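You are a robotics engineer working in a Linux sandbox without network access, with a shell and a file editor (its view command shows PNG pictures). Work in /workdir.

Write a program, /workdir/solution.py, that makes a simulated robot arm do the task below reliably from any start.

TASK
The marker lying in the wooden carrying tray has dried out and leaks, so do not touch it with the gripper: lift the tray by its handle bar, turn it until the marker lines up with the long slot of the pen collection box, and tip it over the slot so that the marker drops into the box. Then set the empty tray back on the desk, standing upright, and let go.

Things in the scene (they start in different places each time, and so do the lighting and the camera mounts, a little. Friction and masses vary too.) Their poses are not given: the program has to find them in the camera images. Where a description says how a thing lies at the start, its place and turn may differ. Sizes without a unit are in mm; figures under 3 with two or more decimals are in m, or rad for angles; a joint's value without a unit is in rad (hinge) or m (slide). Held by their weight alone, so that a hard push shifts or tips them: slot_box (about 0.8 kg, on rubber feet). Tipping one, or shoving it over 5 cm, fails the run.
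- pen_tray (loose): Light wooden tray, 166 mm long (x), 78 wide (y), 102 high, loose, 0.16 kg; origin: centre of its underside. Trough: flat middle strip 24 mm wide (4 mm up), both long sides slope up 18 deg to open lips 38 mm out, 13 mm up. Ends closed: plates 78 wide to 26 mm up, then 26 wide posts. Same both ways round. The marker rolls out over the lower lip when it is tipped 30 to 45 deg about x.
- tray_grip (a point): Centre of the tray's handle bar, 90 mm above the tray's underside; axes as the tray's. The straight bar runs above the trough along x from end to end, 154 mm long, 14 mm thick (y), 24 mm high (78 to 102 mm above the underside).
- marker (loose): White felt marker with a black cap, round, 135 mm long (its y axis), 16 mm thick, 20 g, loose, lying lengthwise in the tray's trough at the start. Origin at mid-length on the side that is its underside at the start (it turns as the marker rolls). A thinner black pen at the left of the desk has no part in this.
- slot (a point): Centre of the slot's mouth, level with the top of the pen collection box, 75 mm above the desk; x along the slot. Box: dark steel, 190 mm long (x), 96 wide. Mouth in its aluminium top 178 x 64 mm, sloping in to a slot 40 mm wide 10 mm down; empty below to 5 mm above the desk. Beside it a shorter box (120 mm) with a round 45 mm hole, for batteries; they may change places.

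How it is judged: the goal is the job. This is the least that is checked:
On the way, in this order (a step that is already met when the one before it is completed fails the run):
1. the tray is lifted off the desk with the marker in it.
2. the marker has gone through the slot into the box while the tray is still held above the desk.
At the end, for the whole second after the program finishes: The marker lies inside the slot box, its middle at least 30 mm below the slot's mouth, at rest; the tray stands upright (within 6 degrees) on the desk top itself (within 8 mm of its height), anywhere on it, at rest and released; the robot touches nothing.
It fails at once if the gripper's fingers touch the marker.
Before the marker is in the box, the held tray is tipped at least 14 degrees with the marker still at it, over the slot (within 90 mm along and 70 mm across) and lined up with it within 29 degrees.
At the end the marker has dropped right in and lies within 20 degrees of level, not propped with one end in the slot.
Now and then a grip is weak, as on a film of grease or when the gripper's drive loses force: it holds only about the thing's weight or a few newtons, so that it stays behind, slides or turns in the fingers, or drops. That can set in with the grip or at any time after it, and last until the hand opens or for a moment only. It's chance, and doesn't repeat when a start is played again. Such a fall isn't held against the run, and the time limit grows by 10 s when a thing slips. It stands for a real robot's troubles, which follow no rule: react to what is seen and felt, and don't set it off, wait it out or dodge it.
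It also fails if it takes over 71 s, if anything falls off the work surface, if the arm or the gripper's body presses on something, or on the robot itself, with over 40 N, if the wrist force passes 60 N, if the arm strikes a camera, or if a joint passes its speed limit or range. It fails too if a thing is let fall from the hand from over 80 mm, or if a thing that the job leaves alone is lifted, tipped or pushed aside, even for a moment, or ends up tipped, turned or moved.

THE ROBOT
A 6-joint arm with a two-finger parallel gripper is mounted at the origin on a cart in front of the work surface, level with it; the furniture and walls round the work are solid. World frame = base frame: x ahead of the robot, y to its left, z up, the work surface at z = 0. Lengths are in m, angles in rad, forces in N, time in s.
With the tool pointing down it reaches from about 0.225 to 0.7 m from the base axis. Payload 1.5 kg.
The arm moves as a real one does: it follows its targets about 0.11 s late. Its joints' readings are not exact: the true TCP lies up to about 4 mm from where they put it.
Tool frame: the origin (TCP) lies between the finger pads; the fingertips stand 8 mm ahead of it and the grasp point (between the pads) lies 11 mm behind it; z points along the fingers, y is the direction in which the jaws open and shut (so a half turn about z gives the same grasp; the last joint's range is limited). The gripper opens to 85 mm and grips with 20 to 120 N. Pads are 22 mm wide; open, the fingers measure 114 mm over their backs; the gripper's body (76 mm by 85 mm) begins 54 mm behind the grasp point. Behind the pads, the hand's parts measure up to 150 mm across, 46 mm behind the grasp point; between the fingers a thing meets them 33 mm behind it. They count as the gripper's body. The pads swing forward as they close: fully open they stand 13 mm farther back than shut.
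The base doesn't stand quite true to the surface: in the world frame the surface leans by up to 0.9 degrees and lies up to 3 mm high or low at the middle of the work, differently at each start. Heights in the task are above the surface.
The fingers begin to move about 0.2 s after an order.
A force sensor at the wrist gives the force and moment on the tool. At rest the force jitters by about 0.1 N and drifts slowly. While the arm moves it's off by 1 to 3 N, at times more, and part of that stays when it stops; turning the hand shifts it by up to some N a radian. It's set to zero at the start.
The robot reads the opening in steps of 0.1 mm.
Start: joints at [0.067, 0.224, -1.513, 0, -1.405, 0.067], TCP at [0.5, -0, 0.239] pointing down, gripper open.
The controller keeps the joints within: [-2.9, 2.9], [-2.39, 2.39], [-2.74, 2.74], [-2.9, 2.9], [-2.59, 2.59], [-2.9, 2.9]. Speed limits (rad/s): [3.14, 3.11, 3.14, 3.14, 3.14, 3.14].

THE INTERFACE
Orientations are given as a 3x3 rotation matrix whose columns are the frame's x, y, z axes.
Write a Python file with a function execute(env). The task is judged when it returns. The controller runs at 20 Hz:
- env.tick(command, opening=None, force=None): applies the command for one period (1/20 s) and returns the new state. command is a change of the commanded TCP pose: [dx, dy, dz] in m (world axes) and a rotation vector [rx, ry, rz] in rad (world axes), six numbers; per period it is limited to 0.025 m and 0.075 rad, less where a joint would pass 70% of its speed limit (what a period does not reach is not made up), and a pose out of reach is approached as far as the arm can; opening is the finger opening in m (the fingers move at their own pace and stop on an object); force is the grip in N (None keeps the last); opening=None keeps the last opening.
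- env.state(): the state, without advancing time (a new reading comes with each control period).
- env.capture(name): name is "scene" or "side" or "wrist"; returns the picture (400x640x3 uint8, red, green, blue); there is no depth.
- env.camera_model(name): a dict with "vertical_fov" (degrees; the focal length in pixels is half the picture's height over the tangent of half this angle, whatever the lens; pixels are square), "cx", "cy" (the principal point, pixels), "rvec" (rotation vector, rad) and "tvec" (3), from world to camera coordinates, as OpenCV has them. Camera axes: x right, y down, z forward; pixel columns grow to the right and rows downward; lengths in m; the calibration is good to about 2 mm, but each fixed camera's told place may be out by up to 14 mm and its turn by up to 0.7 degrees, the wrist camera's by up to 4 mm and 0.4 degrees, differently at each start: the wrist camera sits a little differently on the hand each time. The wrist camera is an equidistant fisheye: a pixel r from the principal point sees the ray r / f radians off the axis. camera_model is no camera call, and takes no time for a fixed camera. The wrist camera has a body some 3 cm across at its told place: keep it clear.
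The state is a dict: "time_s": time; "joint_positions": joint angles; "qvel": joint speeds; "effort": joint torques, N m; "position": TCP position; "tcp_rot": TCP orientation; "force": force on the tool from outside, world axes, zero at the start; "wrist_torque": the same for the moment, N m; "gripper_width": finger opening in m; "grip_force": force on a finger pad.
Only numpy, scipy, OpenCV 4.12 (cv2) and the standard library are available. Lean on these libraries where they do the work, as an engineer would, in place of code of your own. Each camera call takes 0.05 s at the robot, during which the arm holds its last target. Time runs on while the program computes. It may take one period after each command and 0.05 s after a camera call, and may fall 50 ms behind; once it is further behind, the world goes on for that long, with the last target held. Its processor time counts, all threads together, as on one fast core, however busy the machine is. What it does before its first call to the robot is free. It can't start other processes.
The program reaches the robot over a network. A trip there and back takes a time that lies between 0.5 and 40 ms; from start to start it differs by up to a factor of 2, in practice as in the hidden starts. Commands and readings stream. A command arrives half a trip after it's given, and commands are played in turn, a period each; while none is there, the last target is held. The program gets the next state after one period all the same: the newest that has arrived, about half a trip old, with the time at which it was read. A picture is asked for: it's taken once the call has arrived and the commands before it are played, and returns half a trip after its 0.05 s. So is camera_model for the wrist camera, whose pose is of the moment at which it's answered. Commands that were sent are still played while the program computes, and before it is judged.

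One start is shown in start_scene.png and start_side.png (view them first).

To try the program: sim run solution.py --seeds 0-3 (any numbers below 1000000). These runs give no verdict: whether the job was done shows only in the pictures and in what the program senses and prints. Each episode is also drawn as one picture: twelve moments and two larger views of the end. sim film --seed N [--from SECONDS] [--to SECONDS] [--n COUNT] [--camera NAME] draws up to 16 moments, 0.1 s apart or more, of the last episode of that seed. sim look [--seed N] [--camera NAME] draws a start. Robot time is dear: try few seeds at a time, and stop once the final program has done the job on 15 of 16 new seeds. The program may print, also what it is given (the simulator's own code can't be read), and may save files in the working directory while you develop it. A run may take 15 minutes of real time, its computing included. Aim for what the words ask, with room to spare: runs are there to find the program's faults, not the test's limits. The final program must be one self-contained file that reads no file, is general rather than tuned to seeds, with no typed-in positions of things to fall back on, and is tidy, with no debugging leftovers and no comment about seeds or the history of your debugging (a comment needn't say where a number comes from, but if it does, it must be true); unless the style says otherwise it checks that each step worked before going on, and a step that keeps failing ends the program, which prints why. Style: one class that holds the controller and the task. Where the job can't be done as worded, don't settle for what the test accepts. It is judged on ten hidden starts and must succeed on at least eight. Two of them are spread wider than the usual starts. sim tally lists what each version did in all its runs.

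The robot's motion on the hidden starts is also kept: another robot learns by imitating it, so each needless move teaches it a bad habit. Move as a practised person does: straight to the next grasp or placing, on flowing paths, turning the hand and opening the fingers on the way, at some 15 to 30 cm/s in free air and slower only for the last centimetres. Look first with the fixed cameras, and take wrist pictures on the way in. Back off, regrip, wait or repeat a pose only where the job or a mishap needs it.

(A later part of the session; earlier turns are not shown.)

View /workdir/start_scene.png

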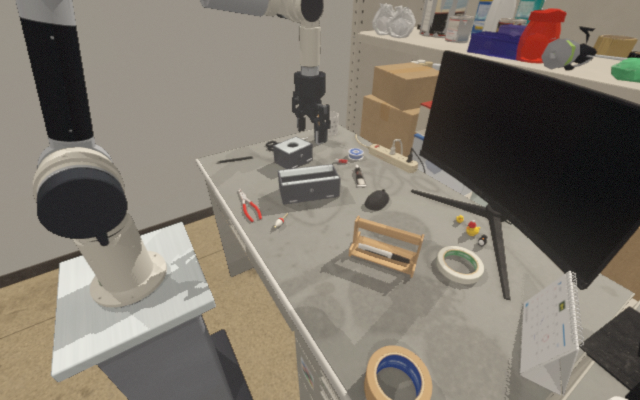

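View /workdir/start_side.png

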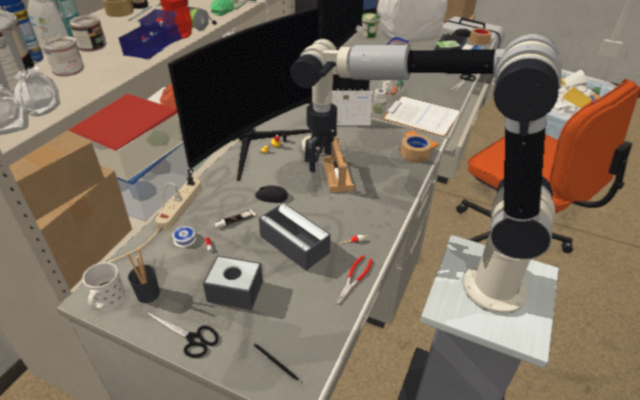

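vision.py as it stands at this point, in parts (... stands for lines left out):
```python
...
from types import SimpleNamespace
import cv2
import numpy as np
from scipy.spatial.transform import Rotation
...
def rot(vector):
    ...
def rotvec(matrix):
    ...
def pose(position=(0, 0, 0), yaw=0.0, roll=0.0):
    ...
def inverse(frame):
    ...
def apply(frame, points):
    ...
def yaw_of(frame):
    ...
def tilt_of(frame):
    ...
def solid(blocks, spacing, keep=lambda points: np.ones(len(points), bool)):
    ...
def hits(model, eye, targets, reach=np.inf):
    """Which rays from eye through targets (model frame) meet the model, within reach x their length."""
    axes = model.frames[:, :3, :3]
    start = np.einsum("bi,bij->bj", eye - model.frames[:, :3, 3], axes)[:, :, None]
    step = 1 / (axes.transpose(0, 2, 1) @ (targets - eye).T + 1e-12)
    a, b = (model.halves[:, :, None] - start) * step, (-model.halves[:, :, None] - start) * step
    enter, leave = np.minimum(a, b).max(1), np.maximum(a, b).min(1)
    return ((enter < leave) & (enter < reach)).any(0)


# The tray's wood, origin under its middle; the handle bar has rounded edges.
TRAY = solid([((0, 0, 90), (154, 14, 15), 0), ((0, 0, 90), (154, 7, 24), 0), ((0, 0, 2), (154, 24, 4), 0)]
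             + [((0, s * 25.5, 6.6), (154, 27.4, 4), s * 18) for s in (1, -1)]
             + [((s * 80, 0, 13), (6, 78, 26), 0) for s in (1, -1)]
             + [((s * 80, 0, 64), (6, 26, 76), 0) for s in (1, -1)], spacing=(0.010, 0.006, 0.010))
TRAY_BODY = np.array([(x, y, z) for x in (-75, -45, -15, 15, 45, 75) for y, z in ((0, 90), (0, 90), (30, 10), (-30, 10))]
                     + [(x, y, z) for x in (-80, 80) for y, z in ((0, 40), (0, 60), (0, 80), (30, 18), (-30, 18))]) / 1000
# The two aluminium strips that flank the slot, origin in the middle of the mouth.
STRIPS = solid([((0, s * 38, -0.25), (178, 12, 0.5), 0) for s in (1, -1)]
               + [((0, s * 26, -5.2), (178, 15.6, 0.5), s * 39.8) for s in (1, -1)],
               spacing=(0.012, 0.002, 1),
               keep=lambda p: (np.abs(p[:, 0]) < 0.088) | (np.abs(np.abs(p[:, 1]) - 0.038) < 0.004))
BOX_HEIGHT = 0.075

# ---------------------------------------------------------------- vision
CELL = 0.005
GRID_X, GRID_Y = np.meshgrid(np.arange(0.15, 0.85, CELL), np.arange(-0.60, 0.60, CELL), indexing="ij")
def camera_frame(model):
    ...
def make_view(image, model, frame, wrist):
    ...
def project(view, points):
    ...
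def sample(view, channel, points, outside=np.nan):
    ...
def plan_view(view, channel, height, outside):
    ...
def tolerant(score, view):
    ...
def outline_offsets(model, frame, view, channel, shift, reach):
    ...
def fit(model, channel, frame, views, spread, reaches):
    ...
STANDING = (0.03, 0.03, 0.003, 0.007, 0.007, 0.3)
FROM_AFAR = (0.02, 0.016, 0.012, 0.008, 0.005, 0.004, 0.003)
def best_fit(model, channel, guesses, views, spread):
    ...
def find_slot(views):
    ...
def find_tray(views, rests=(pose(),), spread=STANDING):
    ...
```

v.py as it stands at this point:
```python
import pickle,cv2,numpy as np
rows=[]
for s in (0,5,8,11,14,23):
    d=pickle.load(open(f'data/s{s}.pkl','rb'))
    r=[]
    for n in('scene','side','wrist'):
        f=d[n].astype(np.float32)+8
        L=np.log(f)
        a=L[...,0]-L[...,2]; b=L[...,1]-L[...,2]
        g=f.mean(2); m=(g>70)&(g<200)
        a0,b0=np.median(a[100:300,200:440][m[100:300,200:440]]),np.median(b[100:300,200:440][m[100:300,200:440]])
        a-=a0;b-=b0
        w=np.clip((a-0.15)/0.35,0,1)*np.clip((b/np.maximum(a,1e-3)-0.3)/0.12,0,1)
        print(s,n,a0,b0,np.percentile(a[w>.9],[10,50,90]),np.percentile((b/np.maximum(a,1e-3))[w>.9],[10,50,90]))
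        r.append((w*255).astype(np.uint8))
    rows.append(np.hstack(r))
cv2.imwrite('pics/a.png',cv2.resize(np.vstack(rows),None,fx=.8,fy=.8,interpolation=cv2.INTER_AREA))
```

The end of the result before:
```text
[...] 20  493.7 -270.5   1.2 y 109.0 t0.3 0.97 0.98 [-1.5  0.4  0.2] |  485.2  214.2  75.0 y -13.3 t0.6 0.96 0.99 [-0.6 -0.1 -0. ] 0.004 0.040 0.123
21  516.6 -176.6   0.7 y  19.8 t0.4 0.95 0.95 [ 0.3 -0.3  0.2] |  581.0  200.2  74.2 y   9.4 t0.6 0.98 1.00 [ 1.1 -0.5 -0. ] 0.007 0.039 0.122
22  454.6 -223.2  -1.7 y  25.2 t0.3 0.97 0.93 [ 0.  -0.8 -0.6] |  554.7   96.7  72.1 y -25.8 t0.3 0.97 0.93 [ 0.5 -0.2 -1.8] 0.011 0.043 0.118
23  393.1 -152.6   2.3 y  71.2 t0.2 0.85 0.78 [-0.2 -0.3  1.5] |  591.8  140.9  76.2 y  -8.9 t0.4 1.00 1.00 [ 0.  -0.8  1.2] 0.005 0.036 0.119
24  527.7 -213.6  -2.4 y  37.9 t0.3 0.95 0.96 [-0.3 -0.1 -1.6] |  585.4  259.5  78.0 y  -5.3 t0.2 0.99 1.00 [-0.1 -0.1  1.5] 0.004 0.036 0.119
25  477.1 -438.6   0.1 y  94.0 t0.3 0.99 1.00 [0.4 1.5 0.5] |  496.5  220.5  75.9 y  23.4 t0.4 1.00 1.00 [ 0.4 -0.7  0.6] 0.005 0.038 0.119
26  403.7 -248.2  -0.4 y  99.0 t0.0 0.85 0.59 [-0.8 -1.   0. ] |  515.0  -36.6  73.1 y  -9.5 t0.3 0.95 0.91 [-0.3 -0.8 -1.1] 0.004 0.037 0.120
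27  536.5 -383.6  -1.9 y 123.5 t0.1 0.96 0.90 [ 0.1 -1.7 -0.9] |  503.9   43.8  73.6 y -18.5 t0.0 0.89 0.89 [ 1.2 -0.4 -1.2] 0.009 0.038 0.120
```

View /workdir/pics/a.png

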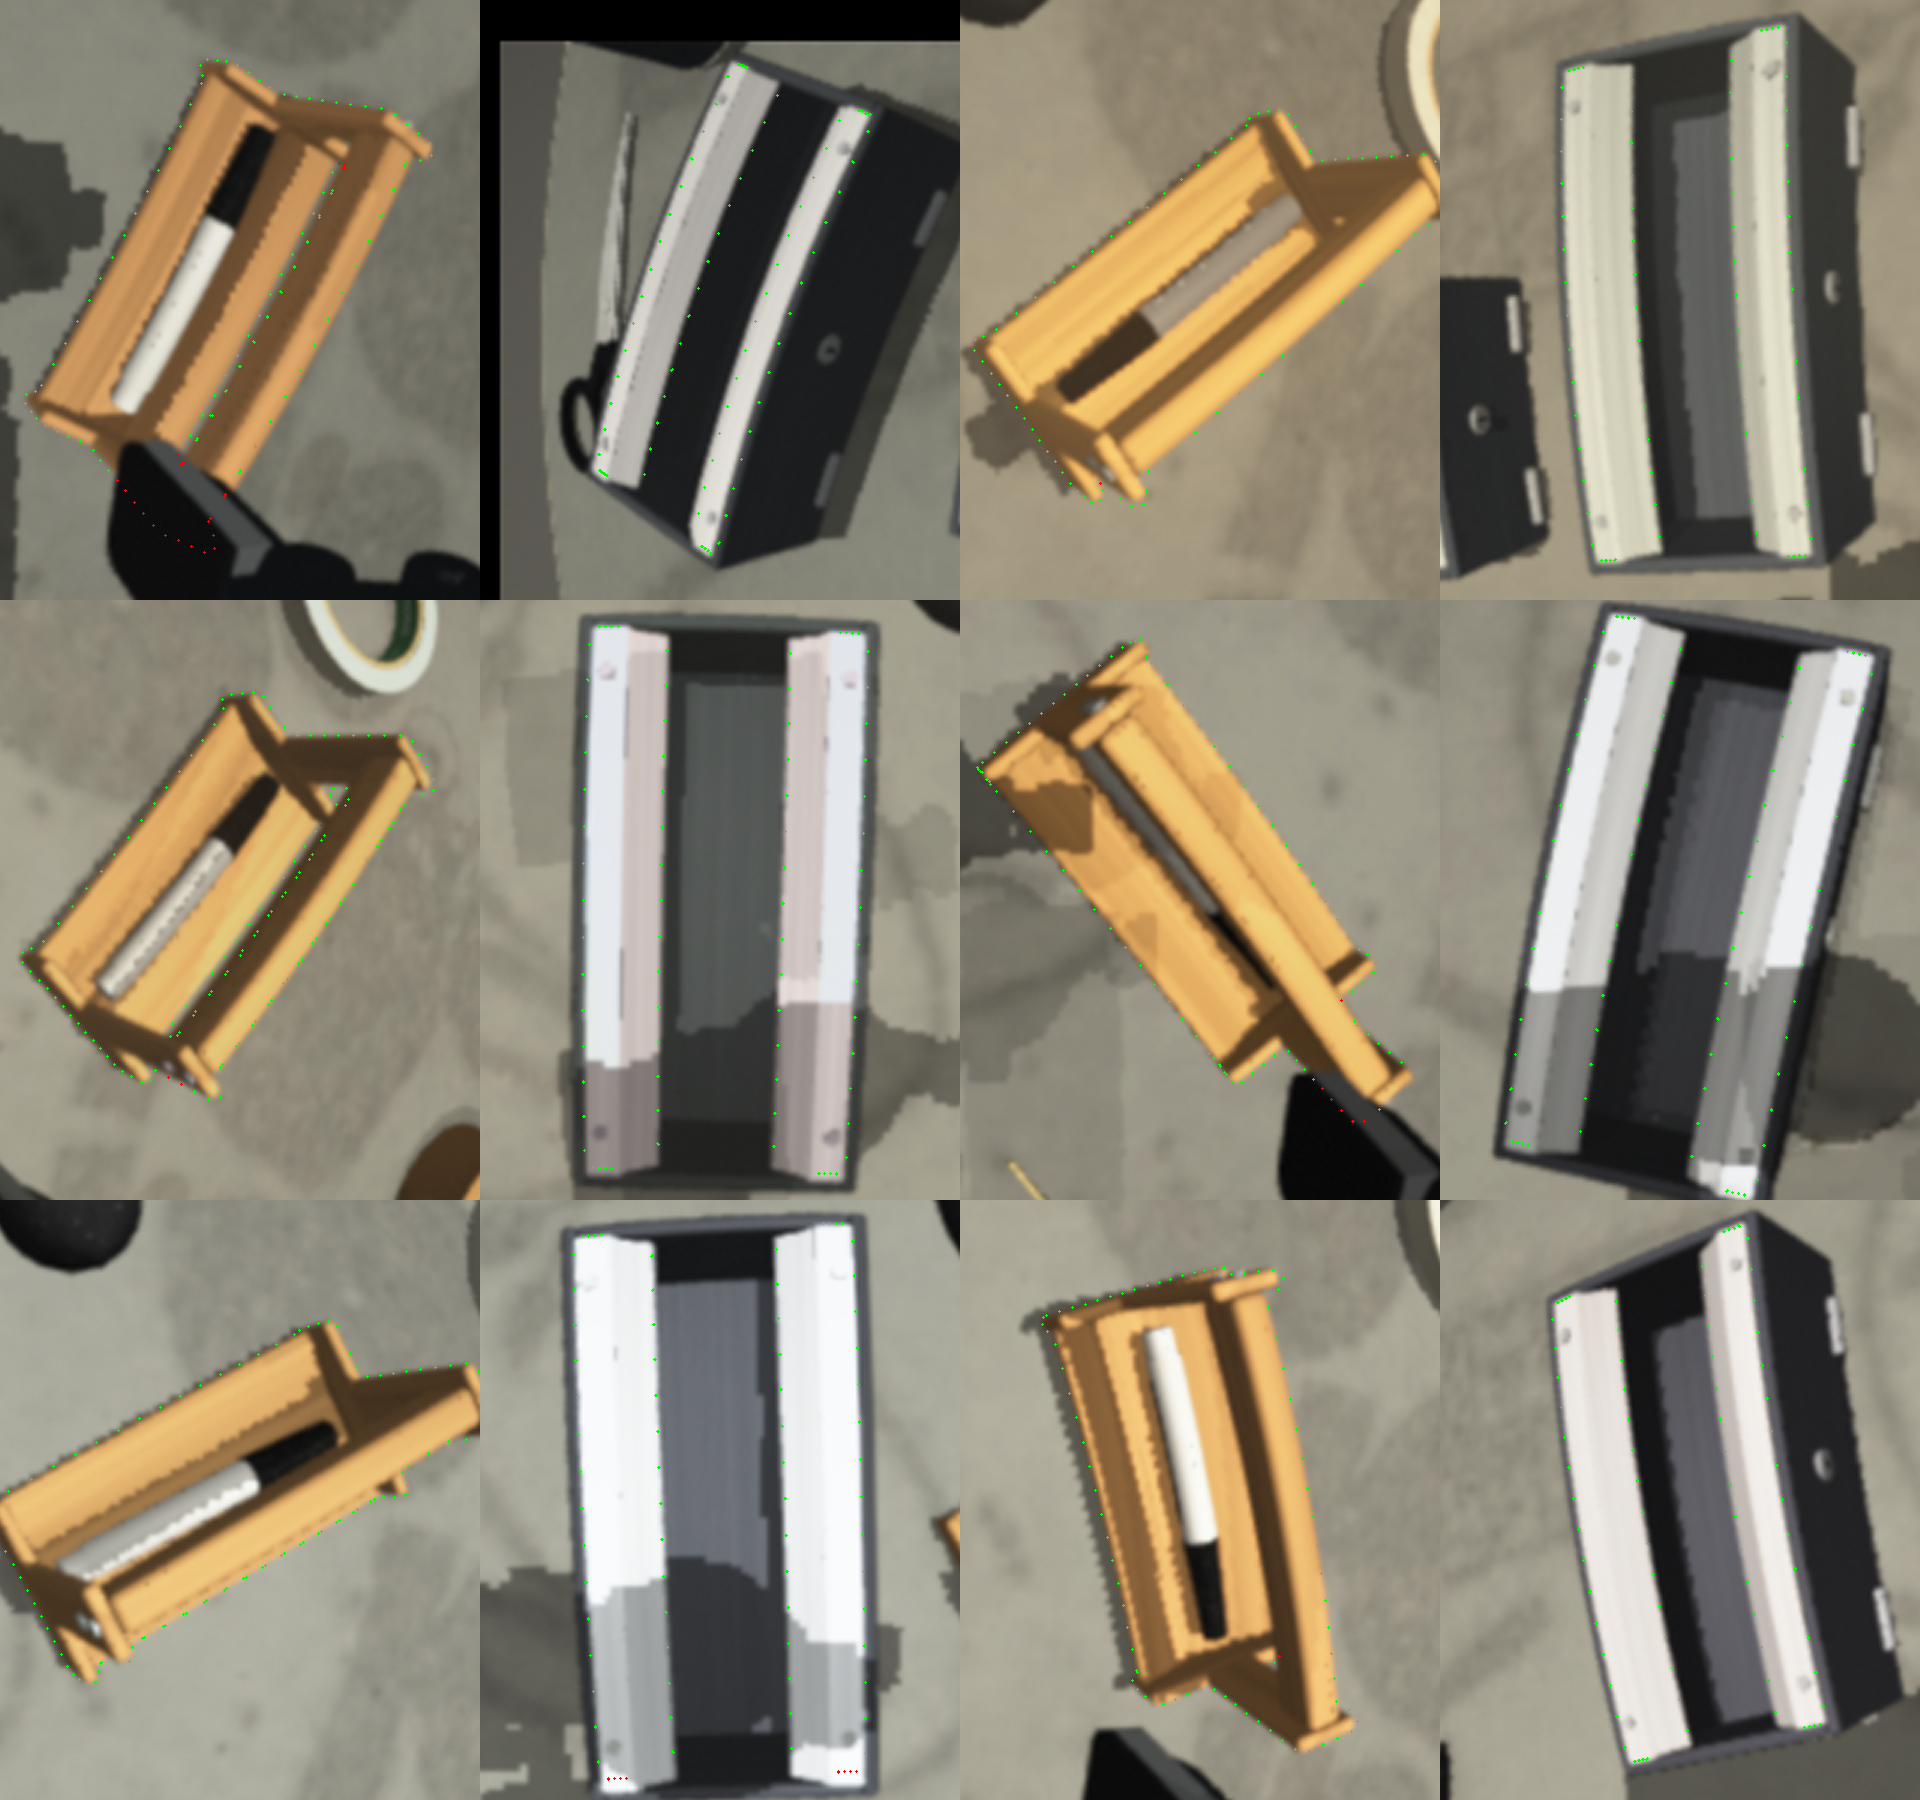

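```bash
cd /workdir; sed -i 's/(178, 12, 0.5)/(182, 12, 0.5)/; s/(178, 15.6, 0.5)/(182, 15.6, 0.5)/; s/np.abs(p\[:, 0\]) < 0.088/np.abs(p[:, 0]) < 0.090/' vision.py
cat > task0.py <<'E'

# ---------------------------------------------------------------- paths
PERIOD = 0.05
GRIP = np.diag([1.0, -1.0, -1.0, 1.0])
GRIP[2, 3] = 0.090 - 0.011 - 0.004
LIP = np.array([0, 0.038, 0.013])
CARRY = 0.108

def smooth(s):
    s = np.clip(s, 0, 1)
    return s * s * (3 - 2 * s)

def rounded(corners, radius):
    corners = np.asarray(corners, float)
    points = [corners[0]]
    t = np.linspace(0, 1, 24)[:, None]
    for i in range(1, len(corners) - 1):
        ends = []
        for j in (i - 1, i + 1):
            leg = corners[j] - corners[i]
            share = 1 if j in (0, len(corners) - 1) else 0.5
            ends.append(corners[i] + leg * min(share, radius / (np.linalg.norm(leg) + 1e-9)))
        points.extend((1 - t) ** 2 * ends[0] + 2 * t * (1 - t) * corners[i] + t ** 2 * ends[1])
    points = np.array(points + [corners[-1]])
    length = np.r_[0, np.cumsum(np.linalg.norm(np.diff(points, axis=0), axis=1))]
    even = np.linspace(0, length[-1], max(int(length[-1] / 0.003), 8))
    return np.column_stack([np.interp(even, length, column) for column in points.T])

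def timed(frames, speed, turn_rate=1.1, accel=0.7):
    frames = np.asarray(frames)
    turns = Rotation.from_matrix(frames[:, :3, :3])
    moves = np.linalg.norm(np.diff(frames[:, :3, 3], axis=0), axis=1)
    swings = (turns[1:] * turns[:-1].inv()).as_rotvec()
    angles = np.linalg.norm(swings, axis=1)
    lengths = np.hypot(moves, 0.2 * angles) + 1e-7
    need = np.maximum(moves / np.broadcast_to(speed, len(frames))[1:], angles / np.broadcast_to(turn_rate, len(frames))[1:])
    v = np.r_[0, lengths / (need + 1e-7)]
    v[-1] = 0
    for i in range(1, len(v)):
        v[i] = min(v[i], np.sqrt(v[i - 1] ** 2 + 2 * accel * lengths[i - 1]))
    for i in range(len(v) - 2, -1, -1):
        v[i] = min(v[i], np.sqrt(v[i + 1] ** 2 + 2 * accel * lengths[i]))
    times = np.r_[0, np.cumsum(2 * lengths / (v[1:] + v[:-1]))]
    ticks = np.linspace(0, times[-1], int(np.ceil(times[-1] / PERIOD)) + 1)[1:]
    at = np.interp(ticks, times, np.arange(len(frames)))
    index = np.minimum(at.astype(int), len(frames) - 2)
    part = (at - index)[:, None]
    out = frames[index]
    out[:, :3, 3] += part * (frames[index + 1, :3, 3] - out[:, :3, 3])
    out[:, :3, :3] = (Rotation.from_rotvec(part * swings[index]) * turns[index]).as_matrix()
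    return out

def wrap(a, period=2*np.pi):
    return (a + period / 2) % period - period / 2

class Task:
    def __init__(self, env):
        self.env = env
        self.state = env.state()
        self.target = self.hand()
        self.models = {n: env.camera_model(n) for n in ("scene", "side", "wrist")}
        self.mount = camera_frame(self.models["wrist"]) @ self.hand()
    def hand(self):
        f = np.eye(4); f[:3, :3] = self.state["tcp_rot"]; f[:3, 3] = self.state["position"]; return f
    def look(self, n):
        im = self.env.capture(n); self.state = self.env.state()
        return make_view(im, self.models[n], self.mount @ inverse(self.hand()) if n == "wrist" else camera_frame(self.models[n]), n == "wrist")
    def step(self, f, **kw):
        self.state = self.env.tick(np.r_[f[:3, 3] - self.target[:3, 3], rotvec(f[:3, :3] @ self.target[:3, :3].T)], **kw)
        self.target = f
    def go(self, fs, every=0, cams=("wrist",), **kw):
        for i, f in enumerate(fs):
            self.step(f, **kw)
            if every and i % every == every - 1:
                for c in cams: self.look(c)
    def travel(self, a, b, h):
        P = rounded([a[:3, 3], [*a[:2, 3], h], [*b[:2, 3], h], b[:3, 3]], 0.06)
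        s = np.linalg.norm(P[:, :2] - P[0, :2], axis=1); s /= s[-1]
        return [pose(p, yaw_of(a) + k * wrap(yaw_of(b) - yaw_of(a))) for p, k in zip(P, s)]
    def run(self):
        V = [self.look(n) for n in ("scene", "side", "wrist")]
        T, q = find_tray(V); S, r = find_slot(V[1:]); print(q, r)
        psi = wrap(yaw_of(S), np.pi); phi = psi / 2 + wrap(yaw_of(T) - psi / 2, np.pi)
        T = pose(T[:3, 3], phi); S = pose(S[:3, 3], psi)
        G = T @ GRIP
        P = rounded([self.target[:3, 3], [*G[:2, 3], 0.19], G[:3, 3]], 0.08)
        s = np.linalg.norm(P[:, :2] - P[0, :2], axis=1); s /= s[-1]
        self.go(timed([pose(p, k * phi, np.pi) for p, k in zip(P, s)], np.where(P[:, 2] > 0.11, 0.28, 0.1)), every=6, opening=0.05)
        self.go([self.target] * 4); self.look("wrist")
        self.go([self.target] * 14, opening=0, force=60); self.look("wrist")
        beta = np.arctan2(S[1, 3], S[0, 3]); side = 1 if psi > beta else -1
        def tipped(a):
            f = pose(yaw=psi, roll=-side * a)
            f[:3, 3] = apply(S, [0, -side * 0.014, 0.046 - 0.024 * smooth(a / 0.45)]) - f[:3, :3] @ (LIP * [1, side, 1])
            return f
        carry = self.travel(T, tipped(0), tipped(0)[2, 3])
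        A = np.linspace(0, np.radians(55), 40)
        self.go(timed([f @ GRIP for f in carry], 0.25), every=12)
        self.go(timed([tipped(a) @ GRIP for a in A], 0.25, 0.5), every=5)
        self.go([self.target] * 8)
        for c in ("scene", "side", "wrist"): self.look(c)
        self.go(timed([tipped(a) @ GRIP for a in A[::-1]], 0.25, 0.9), every=6)
        for c in ("scene", "side", "wrist"): self.look(c)
        self.go(timed([f @ GRIP for f in carry[::-1]], np.array([0.25 if f[2, 3] > 0.02 else 0.05 for f in carry[::-1]])))
        self.go([self.target] * 6); self.go([self.target] * 10, opening=0.05)
        self.go(timed([pose([0, 0, z]) @ self.target for z in np.linspace(0, 0.08, 20)], 0.2))

def execute(env):
    Task(env).run()
E
cat > rec.py <<'E'

_execute = execute
class _Rec:
    def __init__(s, env): s.e = env; s.log = []
    def tick(s, c, opening=None, force=None):
        st = s.e.tick(c, opening=opening, force=force); s.log.append(('tick', st, np.array(c), opening, force)); return st
    def state(s):
        st = s.e.state(); s.log.append(('state', st)); return st
    def capture(s, n):
        im = s.e.capture(n); s.log.append(('cap', n, im)); return im
    def camera_model(s, n):
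        m = s.e.camera_model(n); s.log.append(('model', n, m)); return m
def execute(env):
    import pickle, os, uuid
    r = _Rec(env)
    try: _execute(r)
    finally:
        n = 'logs/%s.pkl' % uuid.uuid4().hex[:8]
        pickle.dump(r.log, open(n, 'wb')); print('LOG', n)
E
cat > go.sh <<'E'
#!/bin/bash
# usage: go.sh program seeds
cd /workdir; cat $1 rec.py > dev.py; sim run dev.py --seeds $2 > o.txt
python3 - <<'P'
import re,os
t=open('o.txt').read()
for b in re.split(r'(?m)^(?=seed \d+:)',t):
    m=re.match(r'seed (\d+):.*?LOG (\S+)',b,re.S)
    if m: os.rename(m[2],f'logs/r{m[1]}.pkl')
print(re.sub(r'.*LOG .*\n','',t))
P
E
chmod +x go.sh; mkdir -p logs; cat vision.py task0.py > first.py; ./go.sh first.py 0-3; ls pics
```

```text
seed 0: ran (17.66 s, 0.18 s of it while the program computed)
  peaks (forces smoothed over 0.04 s; joint_speed as a share of its limit): {'wrist_N': 5.36, 'joint_speed': 0.59}
  printed:
    0.8699723430093625 0.9963503649635037
seed 1: ran (16.37 s, 0.18 s of it while the program computed)
  peaks (forces smoothed over 0.04 s; joint_speed as a share of its limit): {'wrist_N': 6.29, 'joint_speed': 0.3}
  printed:
    0.9699989372986132 0.9708029197080292
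seed 2: ran (19.11 s, 0.19 s of it while the program computed)
  peaks (forces smoothed over 0.04 s; joint_speed as a share of its limit): {'wrist_N': 7.91, 'joint_speed': 0.45}
  printed:
    0.7248859854554418 0.9890510948905109
seed 3: ran (18.06 s, 0.18 s of it while the program computed)
  peaks (forces smoothed over 0.04 s; joint_speed as a share of its limit): {'wrist_N': 7.38, 'joint_speed': 0.32}
  printed:
    0.8842305037957212 0.9927007299270073
seed 0 drawn, picture: /workdir/pics/film_32_0.png
seed 1 drawn, picture: /workdir/pics/film_32_1.png
seed 2 drawn, picture: /workdir/pics/film_32_2.png
seed 3 drawn, picture: /workdir/pics/film_32_3.png
4 run

a.png
b.png
film_32_0.png
film_32_1.png
film_32_2.png
film_32_3.png
look_1.png
look_2.png
look_3.png
look_4.png
```

View /workdir/pics/film_32_0.png

```bash
cd /workdir; cat > sh.py <<'E'
import pickle,cv2,numpy as np,sys
def load(s): return pickle.load(open(f'logs/r{s}.pkl','rb'))
def caps(L,names=('wrist',)):
    out=[];t=0
    for i,e in enumerate(L):
        if e[0] in('tick','state'): t=e[1]['time_s']
        if e[0]=='cap' and e[1] in names: out.append((t,e[1],e[2],i))
    return out
def sheet(C,cols=4,w=480,name='pics/a.png'):
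    ims=[]
    for t,n,im,_ in C:
        im=cv2.resize(im,(w,w*5//8),interpolation=cv2.INTER_AREA); cv2.putText(im,'%.2f'%t,(5,20),0,.6,(255,255,0),2); ims.append(im)
    while len(ims)%cols: ims.append(ims[0]*0)
    cv2.imwrite(name,np.vstack([np.hstack(ims[i:i+cols]) for i in range(0,len(ims),cols)])[...,::-1])
def table(L,every=1,t0=0,t1=999):
    np.set_printoptions(suppress=True,linewidth=200)
    for e in [e for e in L if e[0]=='tick'][::every]:
        s=e[1]
        if t0<=s['time_s']<=t1: print('%.2f'%s['time_s'],np.round(s['position']*1000,1),'tilt %.0f'%np.degrees(np.arccos(min(1,-s['tcp_rot'][2,2]))),'F',np.round(s['force'],1),'M',np.round(s['wrist_torque'],2),'w %.1f g %.1f'%(s['gripper_width']*1000,s['grip_force']),e[3],e[4])
if __name__=='__main__':
    L=load(sys.argv[1]); sheet(caps(L,('wrist','scene','side'))[3:]); table(L,int(sys.argv[2]) if len(sys.argv)>2 else 4)
E
python3 sh.py 1
```

View /workdir/pics/a.png

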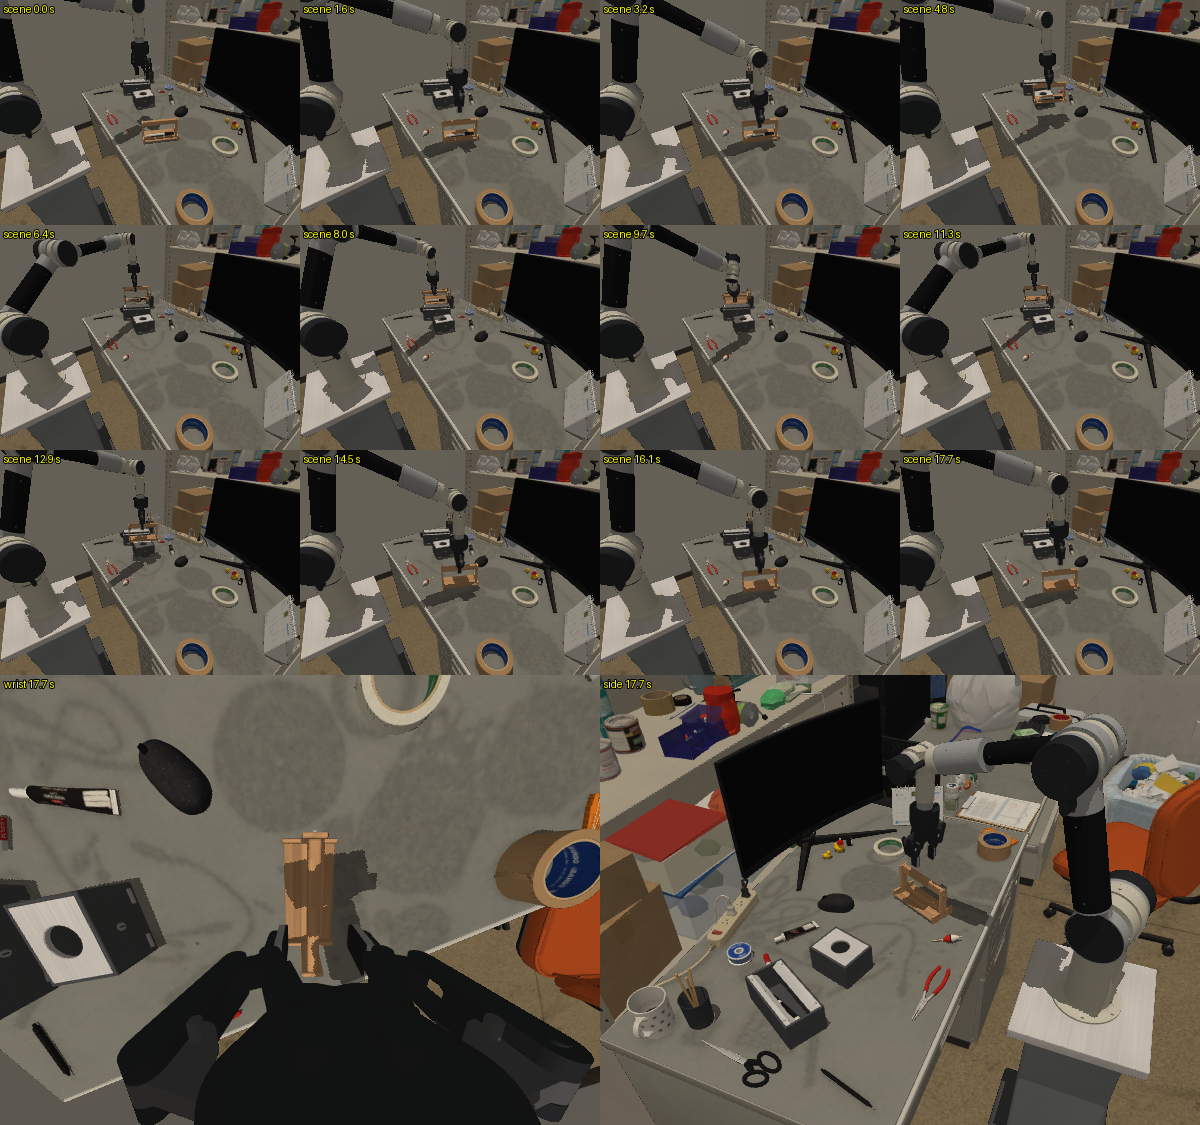

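```text
0.45 [499.7  -0.  238.7] tilt 0 F [-0.  -0.   0.1] M [ 0.    0.01 -0.  ] w 85.4 g 0.0 0.05 None
0.65 [499.9  -3.3 238.6] tilt 0 F [-0.1  0.7 -0.4] M [0.03 0.02 0.01] w 82.0 g 0.0 0.05 None
0.92 [506.1 -26.4 231.2] tilt 0 F [-1.   1.2 -0.3] M [ 0.06  0.02 -0.  ] w 50.1 g 0.0 0.05 None
1.18 [518.9 -73.4 217.2] tilt 0 F [-1.  -1.3 -1. ] M [-0.08 -0.02 -0.  ] w 50.0 g 0.0 0.05 None
1.38 [ 527.7 -104.2  208.1] tilt 0 F [1.  1.  1.3] M [ 0.02  0.   -0.01] w 50.0 g 0.0 0.05 None
1.65 [ 539.  -146.1  177.6] tilt 0 F [-1.4  2.2  0.9] M [ 0.01  0.01 -0.01] w 50.0 g 0.0 0.05 None
1.92 [ 546.7 -166.7  125.9] tilt 0 F [-0.3 -0.2 -0.6] M [-0.01  0.01 -0.01] w 50.0 g 0.0 0.05 None
2.12 [ 546.8 -167.   106.3] tilt 0 F [-0.7  0.5 -0.2] M [ 0.  0. -0.] w 50.0 g 0.0 0.05 None
2.38 [ 545.7 -166.8   83.9] tilt 0 F [-0.1  0.2  0.8] M [ 0.01 -0.01 -0.01] w 50.0 g 0.0 0.05 None
2.58 [ 545.  -166.6   74.4] tilt 0 F [-0.5  0.3 -0.2] M [ 0.    0.01 -0.  ] w 50.0 g 0.0 None None
2.86 [ 545.2 -166.9   74.2] tilt 0 F [-0.5  0.1 -0.1] M [-0.01 -0.   -0.  ] w 50.0 g 0.0 0 60
3.06 [ 545.2 -166.9   74.3] tilt 0 F [-0.3 -0.   0. ] M [ 0. -0. -0.] w 31.7 g 0.0 0 60
3.26 [ 545.2 -167.    74.4] tilt 0 F [-1.   1.3  6.2] M [ 0.05  0.32 -0.07] w 13.2 g 58.6 0 60
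3.52 [ 545.2 -167.    74.4] tilt 0 F [-1.2  1.3  6.2] M [ 0.08  0.31 -0.07] w 13.2 g 58.6 None None
3.73 [ 543.6 -166.6   75.6] tilt 0 F [ 0.9  0.3 -3. ] M [-0.01 -0.07 -0.  ] w 13.2 g 58.4 None None
3.92 [ 542.7 -166.4  107.9] tilt 0 F [-2.  -0.  -4.2] M [ 0.   -0.01 -0.01] w 13.2 g 58.4 None None
4.19 [ 545.1 -151.4  165.4] tilt 0 F [-0.8  0.1 -0.2] M [ 0.08 -0.01 -0.01] w 13.2 g 58.4 None None
4.39 [ 550.1 -116.1  179.8] tilt 0 F [-0.3 -0.6  1.4] M [-0.03 -0.02 -0.01] w 13.2 g 58.4 None None
4.59 [553.2 -65.7 181.8] tilt 0 F [-0.  -1.2 -0.5] M [ 0.01  0.03 -0.01] w 13.2 g 58.5 None None
4.86 [556.   -2.8 181.7] tilt 0 F [ 0.1  2.3 -1.4] M [0.18 0.01 0.  ] w 13.2 g 58.4 None None
5.06 [556.7  34.  182.2] tilt 0 F [-2.1 -0.3 -1.6] M [-0.02  0.03 -0.  ] w 13.2 g 58.4 None None
5.26 [560.   83.9 182.5] tilt 0 F [-0.3  1.2 -4.2] M [ 0.    0.02 -0.  ] w 13.2 g 58.4 None None
5.53 [564.1 146.7 182.5] tilt 0 F [ 0.7  1.6 -0.7] M [0.17 0.01 0.01] w 13.2 g 58.4 None None
5.72 [566.3 181.3 182. ] tilt 0 F [-0.2  0.7 -2.4] M [0.03 0.01 0.  ] w 13.2 g 58.4 None None
5.92 [567.9 210.2 180.9] tilt 0 F [-0.5  1.2 -2.4] M [0.08 0.02 0.  ] w 13.2 g 58.4 None None
6.12 [566.9 216.6 180. ] tilt 1 F [-0.2  1.2 -2.4] M [0.05 0.04 0.01] w 13.2 g 58.4 None None
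6.39 [568.1 211.2 180.4] tilt 6 F [-0.2  1.1 -1.6] M [-0.07 -0.    0.  ] w 13.2 g 58.4 None None
6.67 [568.4 202.6 176. ] tilt 12 F [-0.2 -0.2 -1.1] M [-0.21 -0.01  0.  ] w 13.2 g 58.4 None None
6.93 [568.4 194.8 169.8] tilt 18 F [-1.  -0.6 -2.1] M [-0.39  0.   -0.  ] w 13.2 g 58.4 None None
7.13 [568.7 190.6 167.9] tilt 23 F [-0.6  1.1 -1.2] M [-0.39  0.03  0.02] w 13.2 g 58.4 None None
7.40 [571.9 183.3 170.6] tilt 28 F [-0.1 -0.4 -1.8] M [-0.46  0.01 -0.01] w 13.2 g 58.4 None None
7.67 [571.7 175.2 171.1] tilt 34 F [-0.2 -0.7 -1.8] M [-0.53  0.01  0.02] w 13.2 g 58.4 None None
7.93 [571.6 166.6 168.9] tilt 40 F [-0.  -0.4 -1.4] M [-0.64 -0.    0.01] w 13.2 g 61.4 None None
8.20 [571.2 158.7 166.2] tilt 46 F [ 0.2  0.3 -2.8] M [-0.77 -0.    0.01] w 13.2 g 61.3 None None
8.40 [569.6 154.6 164.1] tilt 51 F [ 0.6 -0.1 -1.2] M [-0.74 -0.02  0.01] w 13.2 g 61.3 None None
8.68 [569.  149.8 160.9] tilt 55 F [-0.2 -0.1 -2.2] M [-0.77 -0.02  0.01] w 13.2 g 61.2 None None
8.88 [569.8 149.3 161.3] tilt 55 F [-0.1 -0.  -1.8] M [-0.79 -0.01  0.02] w 13.2 g 61.3 None None
9.28 [570.1 149.3 161.7] tilt 55 F [-0.1  0.  -1.9] M [-0.79 -0.02  0.01] w 13.2 g 61.3 None None
9.47 [570.9 149.8 160.2] tilt 52 F [-0.3 -0.8 -2.8] M [-0.82 -0.02 -0.  ] w 13.2 g 61.3 None None
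9.74 [571.7 161.2 165.3] tilt 43 F [ 0.6 -1.  -1.7] M [-0.72 -0.01  0.  ] w 13.2 g 61.3 None None
10.01 [567.4 177.9 165.4] tilt 32 F [ 0.  -0.1 -1.4] M [-0.48  0.    0.02] w 13.2 g 61.2 None None
10.21 [566.7 187.  164.3] tilt 22 F [ 0.  -0.7 -0.4] M [-0.38  0.03  0.01] w 13.2 g 61.2 None None
10.47 [569.2 199.8 176.8] tilt 12 F [ 0.9 -1.4 -1.6] M [-0.25  0.01  0.01] w 13.2 g 61.2 None None
10.75 [568.9 214.  182.5] tilt 3 F [ 0.1  0.5 -1.9] M [-0.02  0.02 -0.01] w 13.2 g 61.2 None None
11.15 [568.4 215.3 180.8] tilt 0 F [ 0.2 -0.  -1.6] M [-0.01  0.01  0.  ] w 13.2 g 61.2 None None
11.35 [565.8 201.3 179.1] tilt 0 F [ 0.3  2.4 -1.4] M [0.06 0.02 0.  ] w 13.2 g 61.2 None None
11.55 [563.9 159.3 180.3] tilt 0 F [-0.5 -0.9  0. ] M [0.01 0.01 0.01] w 13.2 g 61.2 None None
11.75 [561.2 109.3 180.7] tilt 0 F [ 0.1 -1.  -0.8] M [-0.    0.01  0.  ] w 13.2 g 61.2 None None
11.95 [558.2  59.8 180.8] tilt 0 F [ 0.9 -0.4 -0.2] M [0.01 0.01 0.01] w 13.2 g 61.2 None None
12.15 [555.3  10.3 180.9] tilt 0 F [ 0.   0.5 -2.2] M [ 0.    0.01 -0.01] w 13.2 g 61.2 None None
12.35 [552.3 -39.2 180.9] tilt 0 F [ 1.1 -0.1 -2.3] M [ 0.   -0.   -0.01] w 13.2 g 61.2 None None
12.55 [547.2 -88.5 181.2] tilt 0 F [0.4 0.5 0.3] M [ 0.01  0.04 -0.01] w 13.2 g 61.2 None None
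12.75 [ 544.3 -136.6  176.1] tilt 0 F [-1.4 -1.9  1.3] M [-0.03  0.03 -0.02] w 13.2 g 61.2 None None
12.95 [ 546.5 -165.8  142.7] tilt 1 F [ 0.7 -0.4  0.3] M [-0.07 -0.01 -0.01] w 13.2 g 61.2 None None
13.15 [ 545.  -167.7  105.3] tilt 0 F [-0.7  1.  -1.2] M [ 0.01  0.02 -0.01] w 13.2 g 61.2 None None
13.35 [ 545.5 -167.8   89.6] tilt 0 F [ 0.1 -0.2 -1.6] M [ 0.01  0.02 -0.01] w 13.2 g 61.2 None None
13.55 [ 545.2 -167.7   78.7] tilt 0 F [-0.5  0.1 -1. ] M [ 0.01  0.01 -0.01] w 13.2 g 61.2 None None
13.75 [ 545.  -167.6   74.7] tilt 0 F [-0.5 -0.  -0.4] M [-0.05  0.05 -0.01] w 13.2 g 61.3 None None
13.95 [ 545.1 -167.7   74.6] tilt 0 F [-0.6  0.1 -0.5] M [-0.03  0.07 -0.01] w 13.2 g 61.3 0.05 None
14.15 [ 545.2 -167.7   74.7] tilt 0 F [-0.2  0.   0.1] M [0. 0. 0.] w 24.0 g 0.0 0.05 None
14.35 [ 545.2 -167.7   74.7] tilt 0 F [-0.4 -0.   0. ] M [ 0. -0. -0.] w 49.9 g 0.0 0.05 None
14.55 [ 545.  -167.6   74.7] tilt 0 F [ 0.1  0.1 -0.2] M [-0.01 -0.04 -0.  ] w 50.0 g 0.0 None None
14.75 [ 542.1 -166.9   96.1] tilt 0 F [ 0.3 -0.1 -1.1] M [ 0.   -0.01 -0.01] w 50.0 g 0.0 None None
14.95 [ 544.1 -167.4  134.3] tilt 0 F [-1.2 -0.8 -0.2] M [ 0.    0.   -0.01] w 50.0 g 0.0 None None
```

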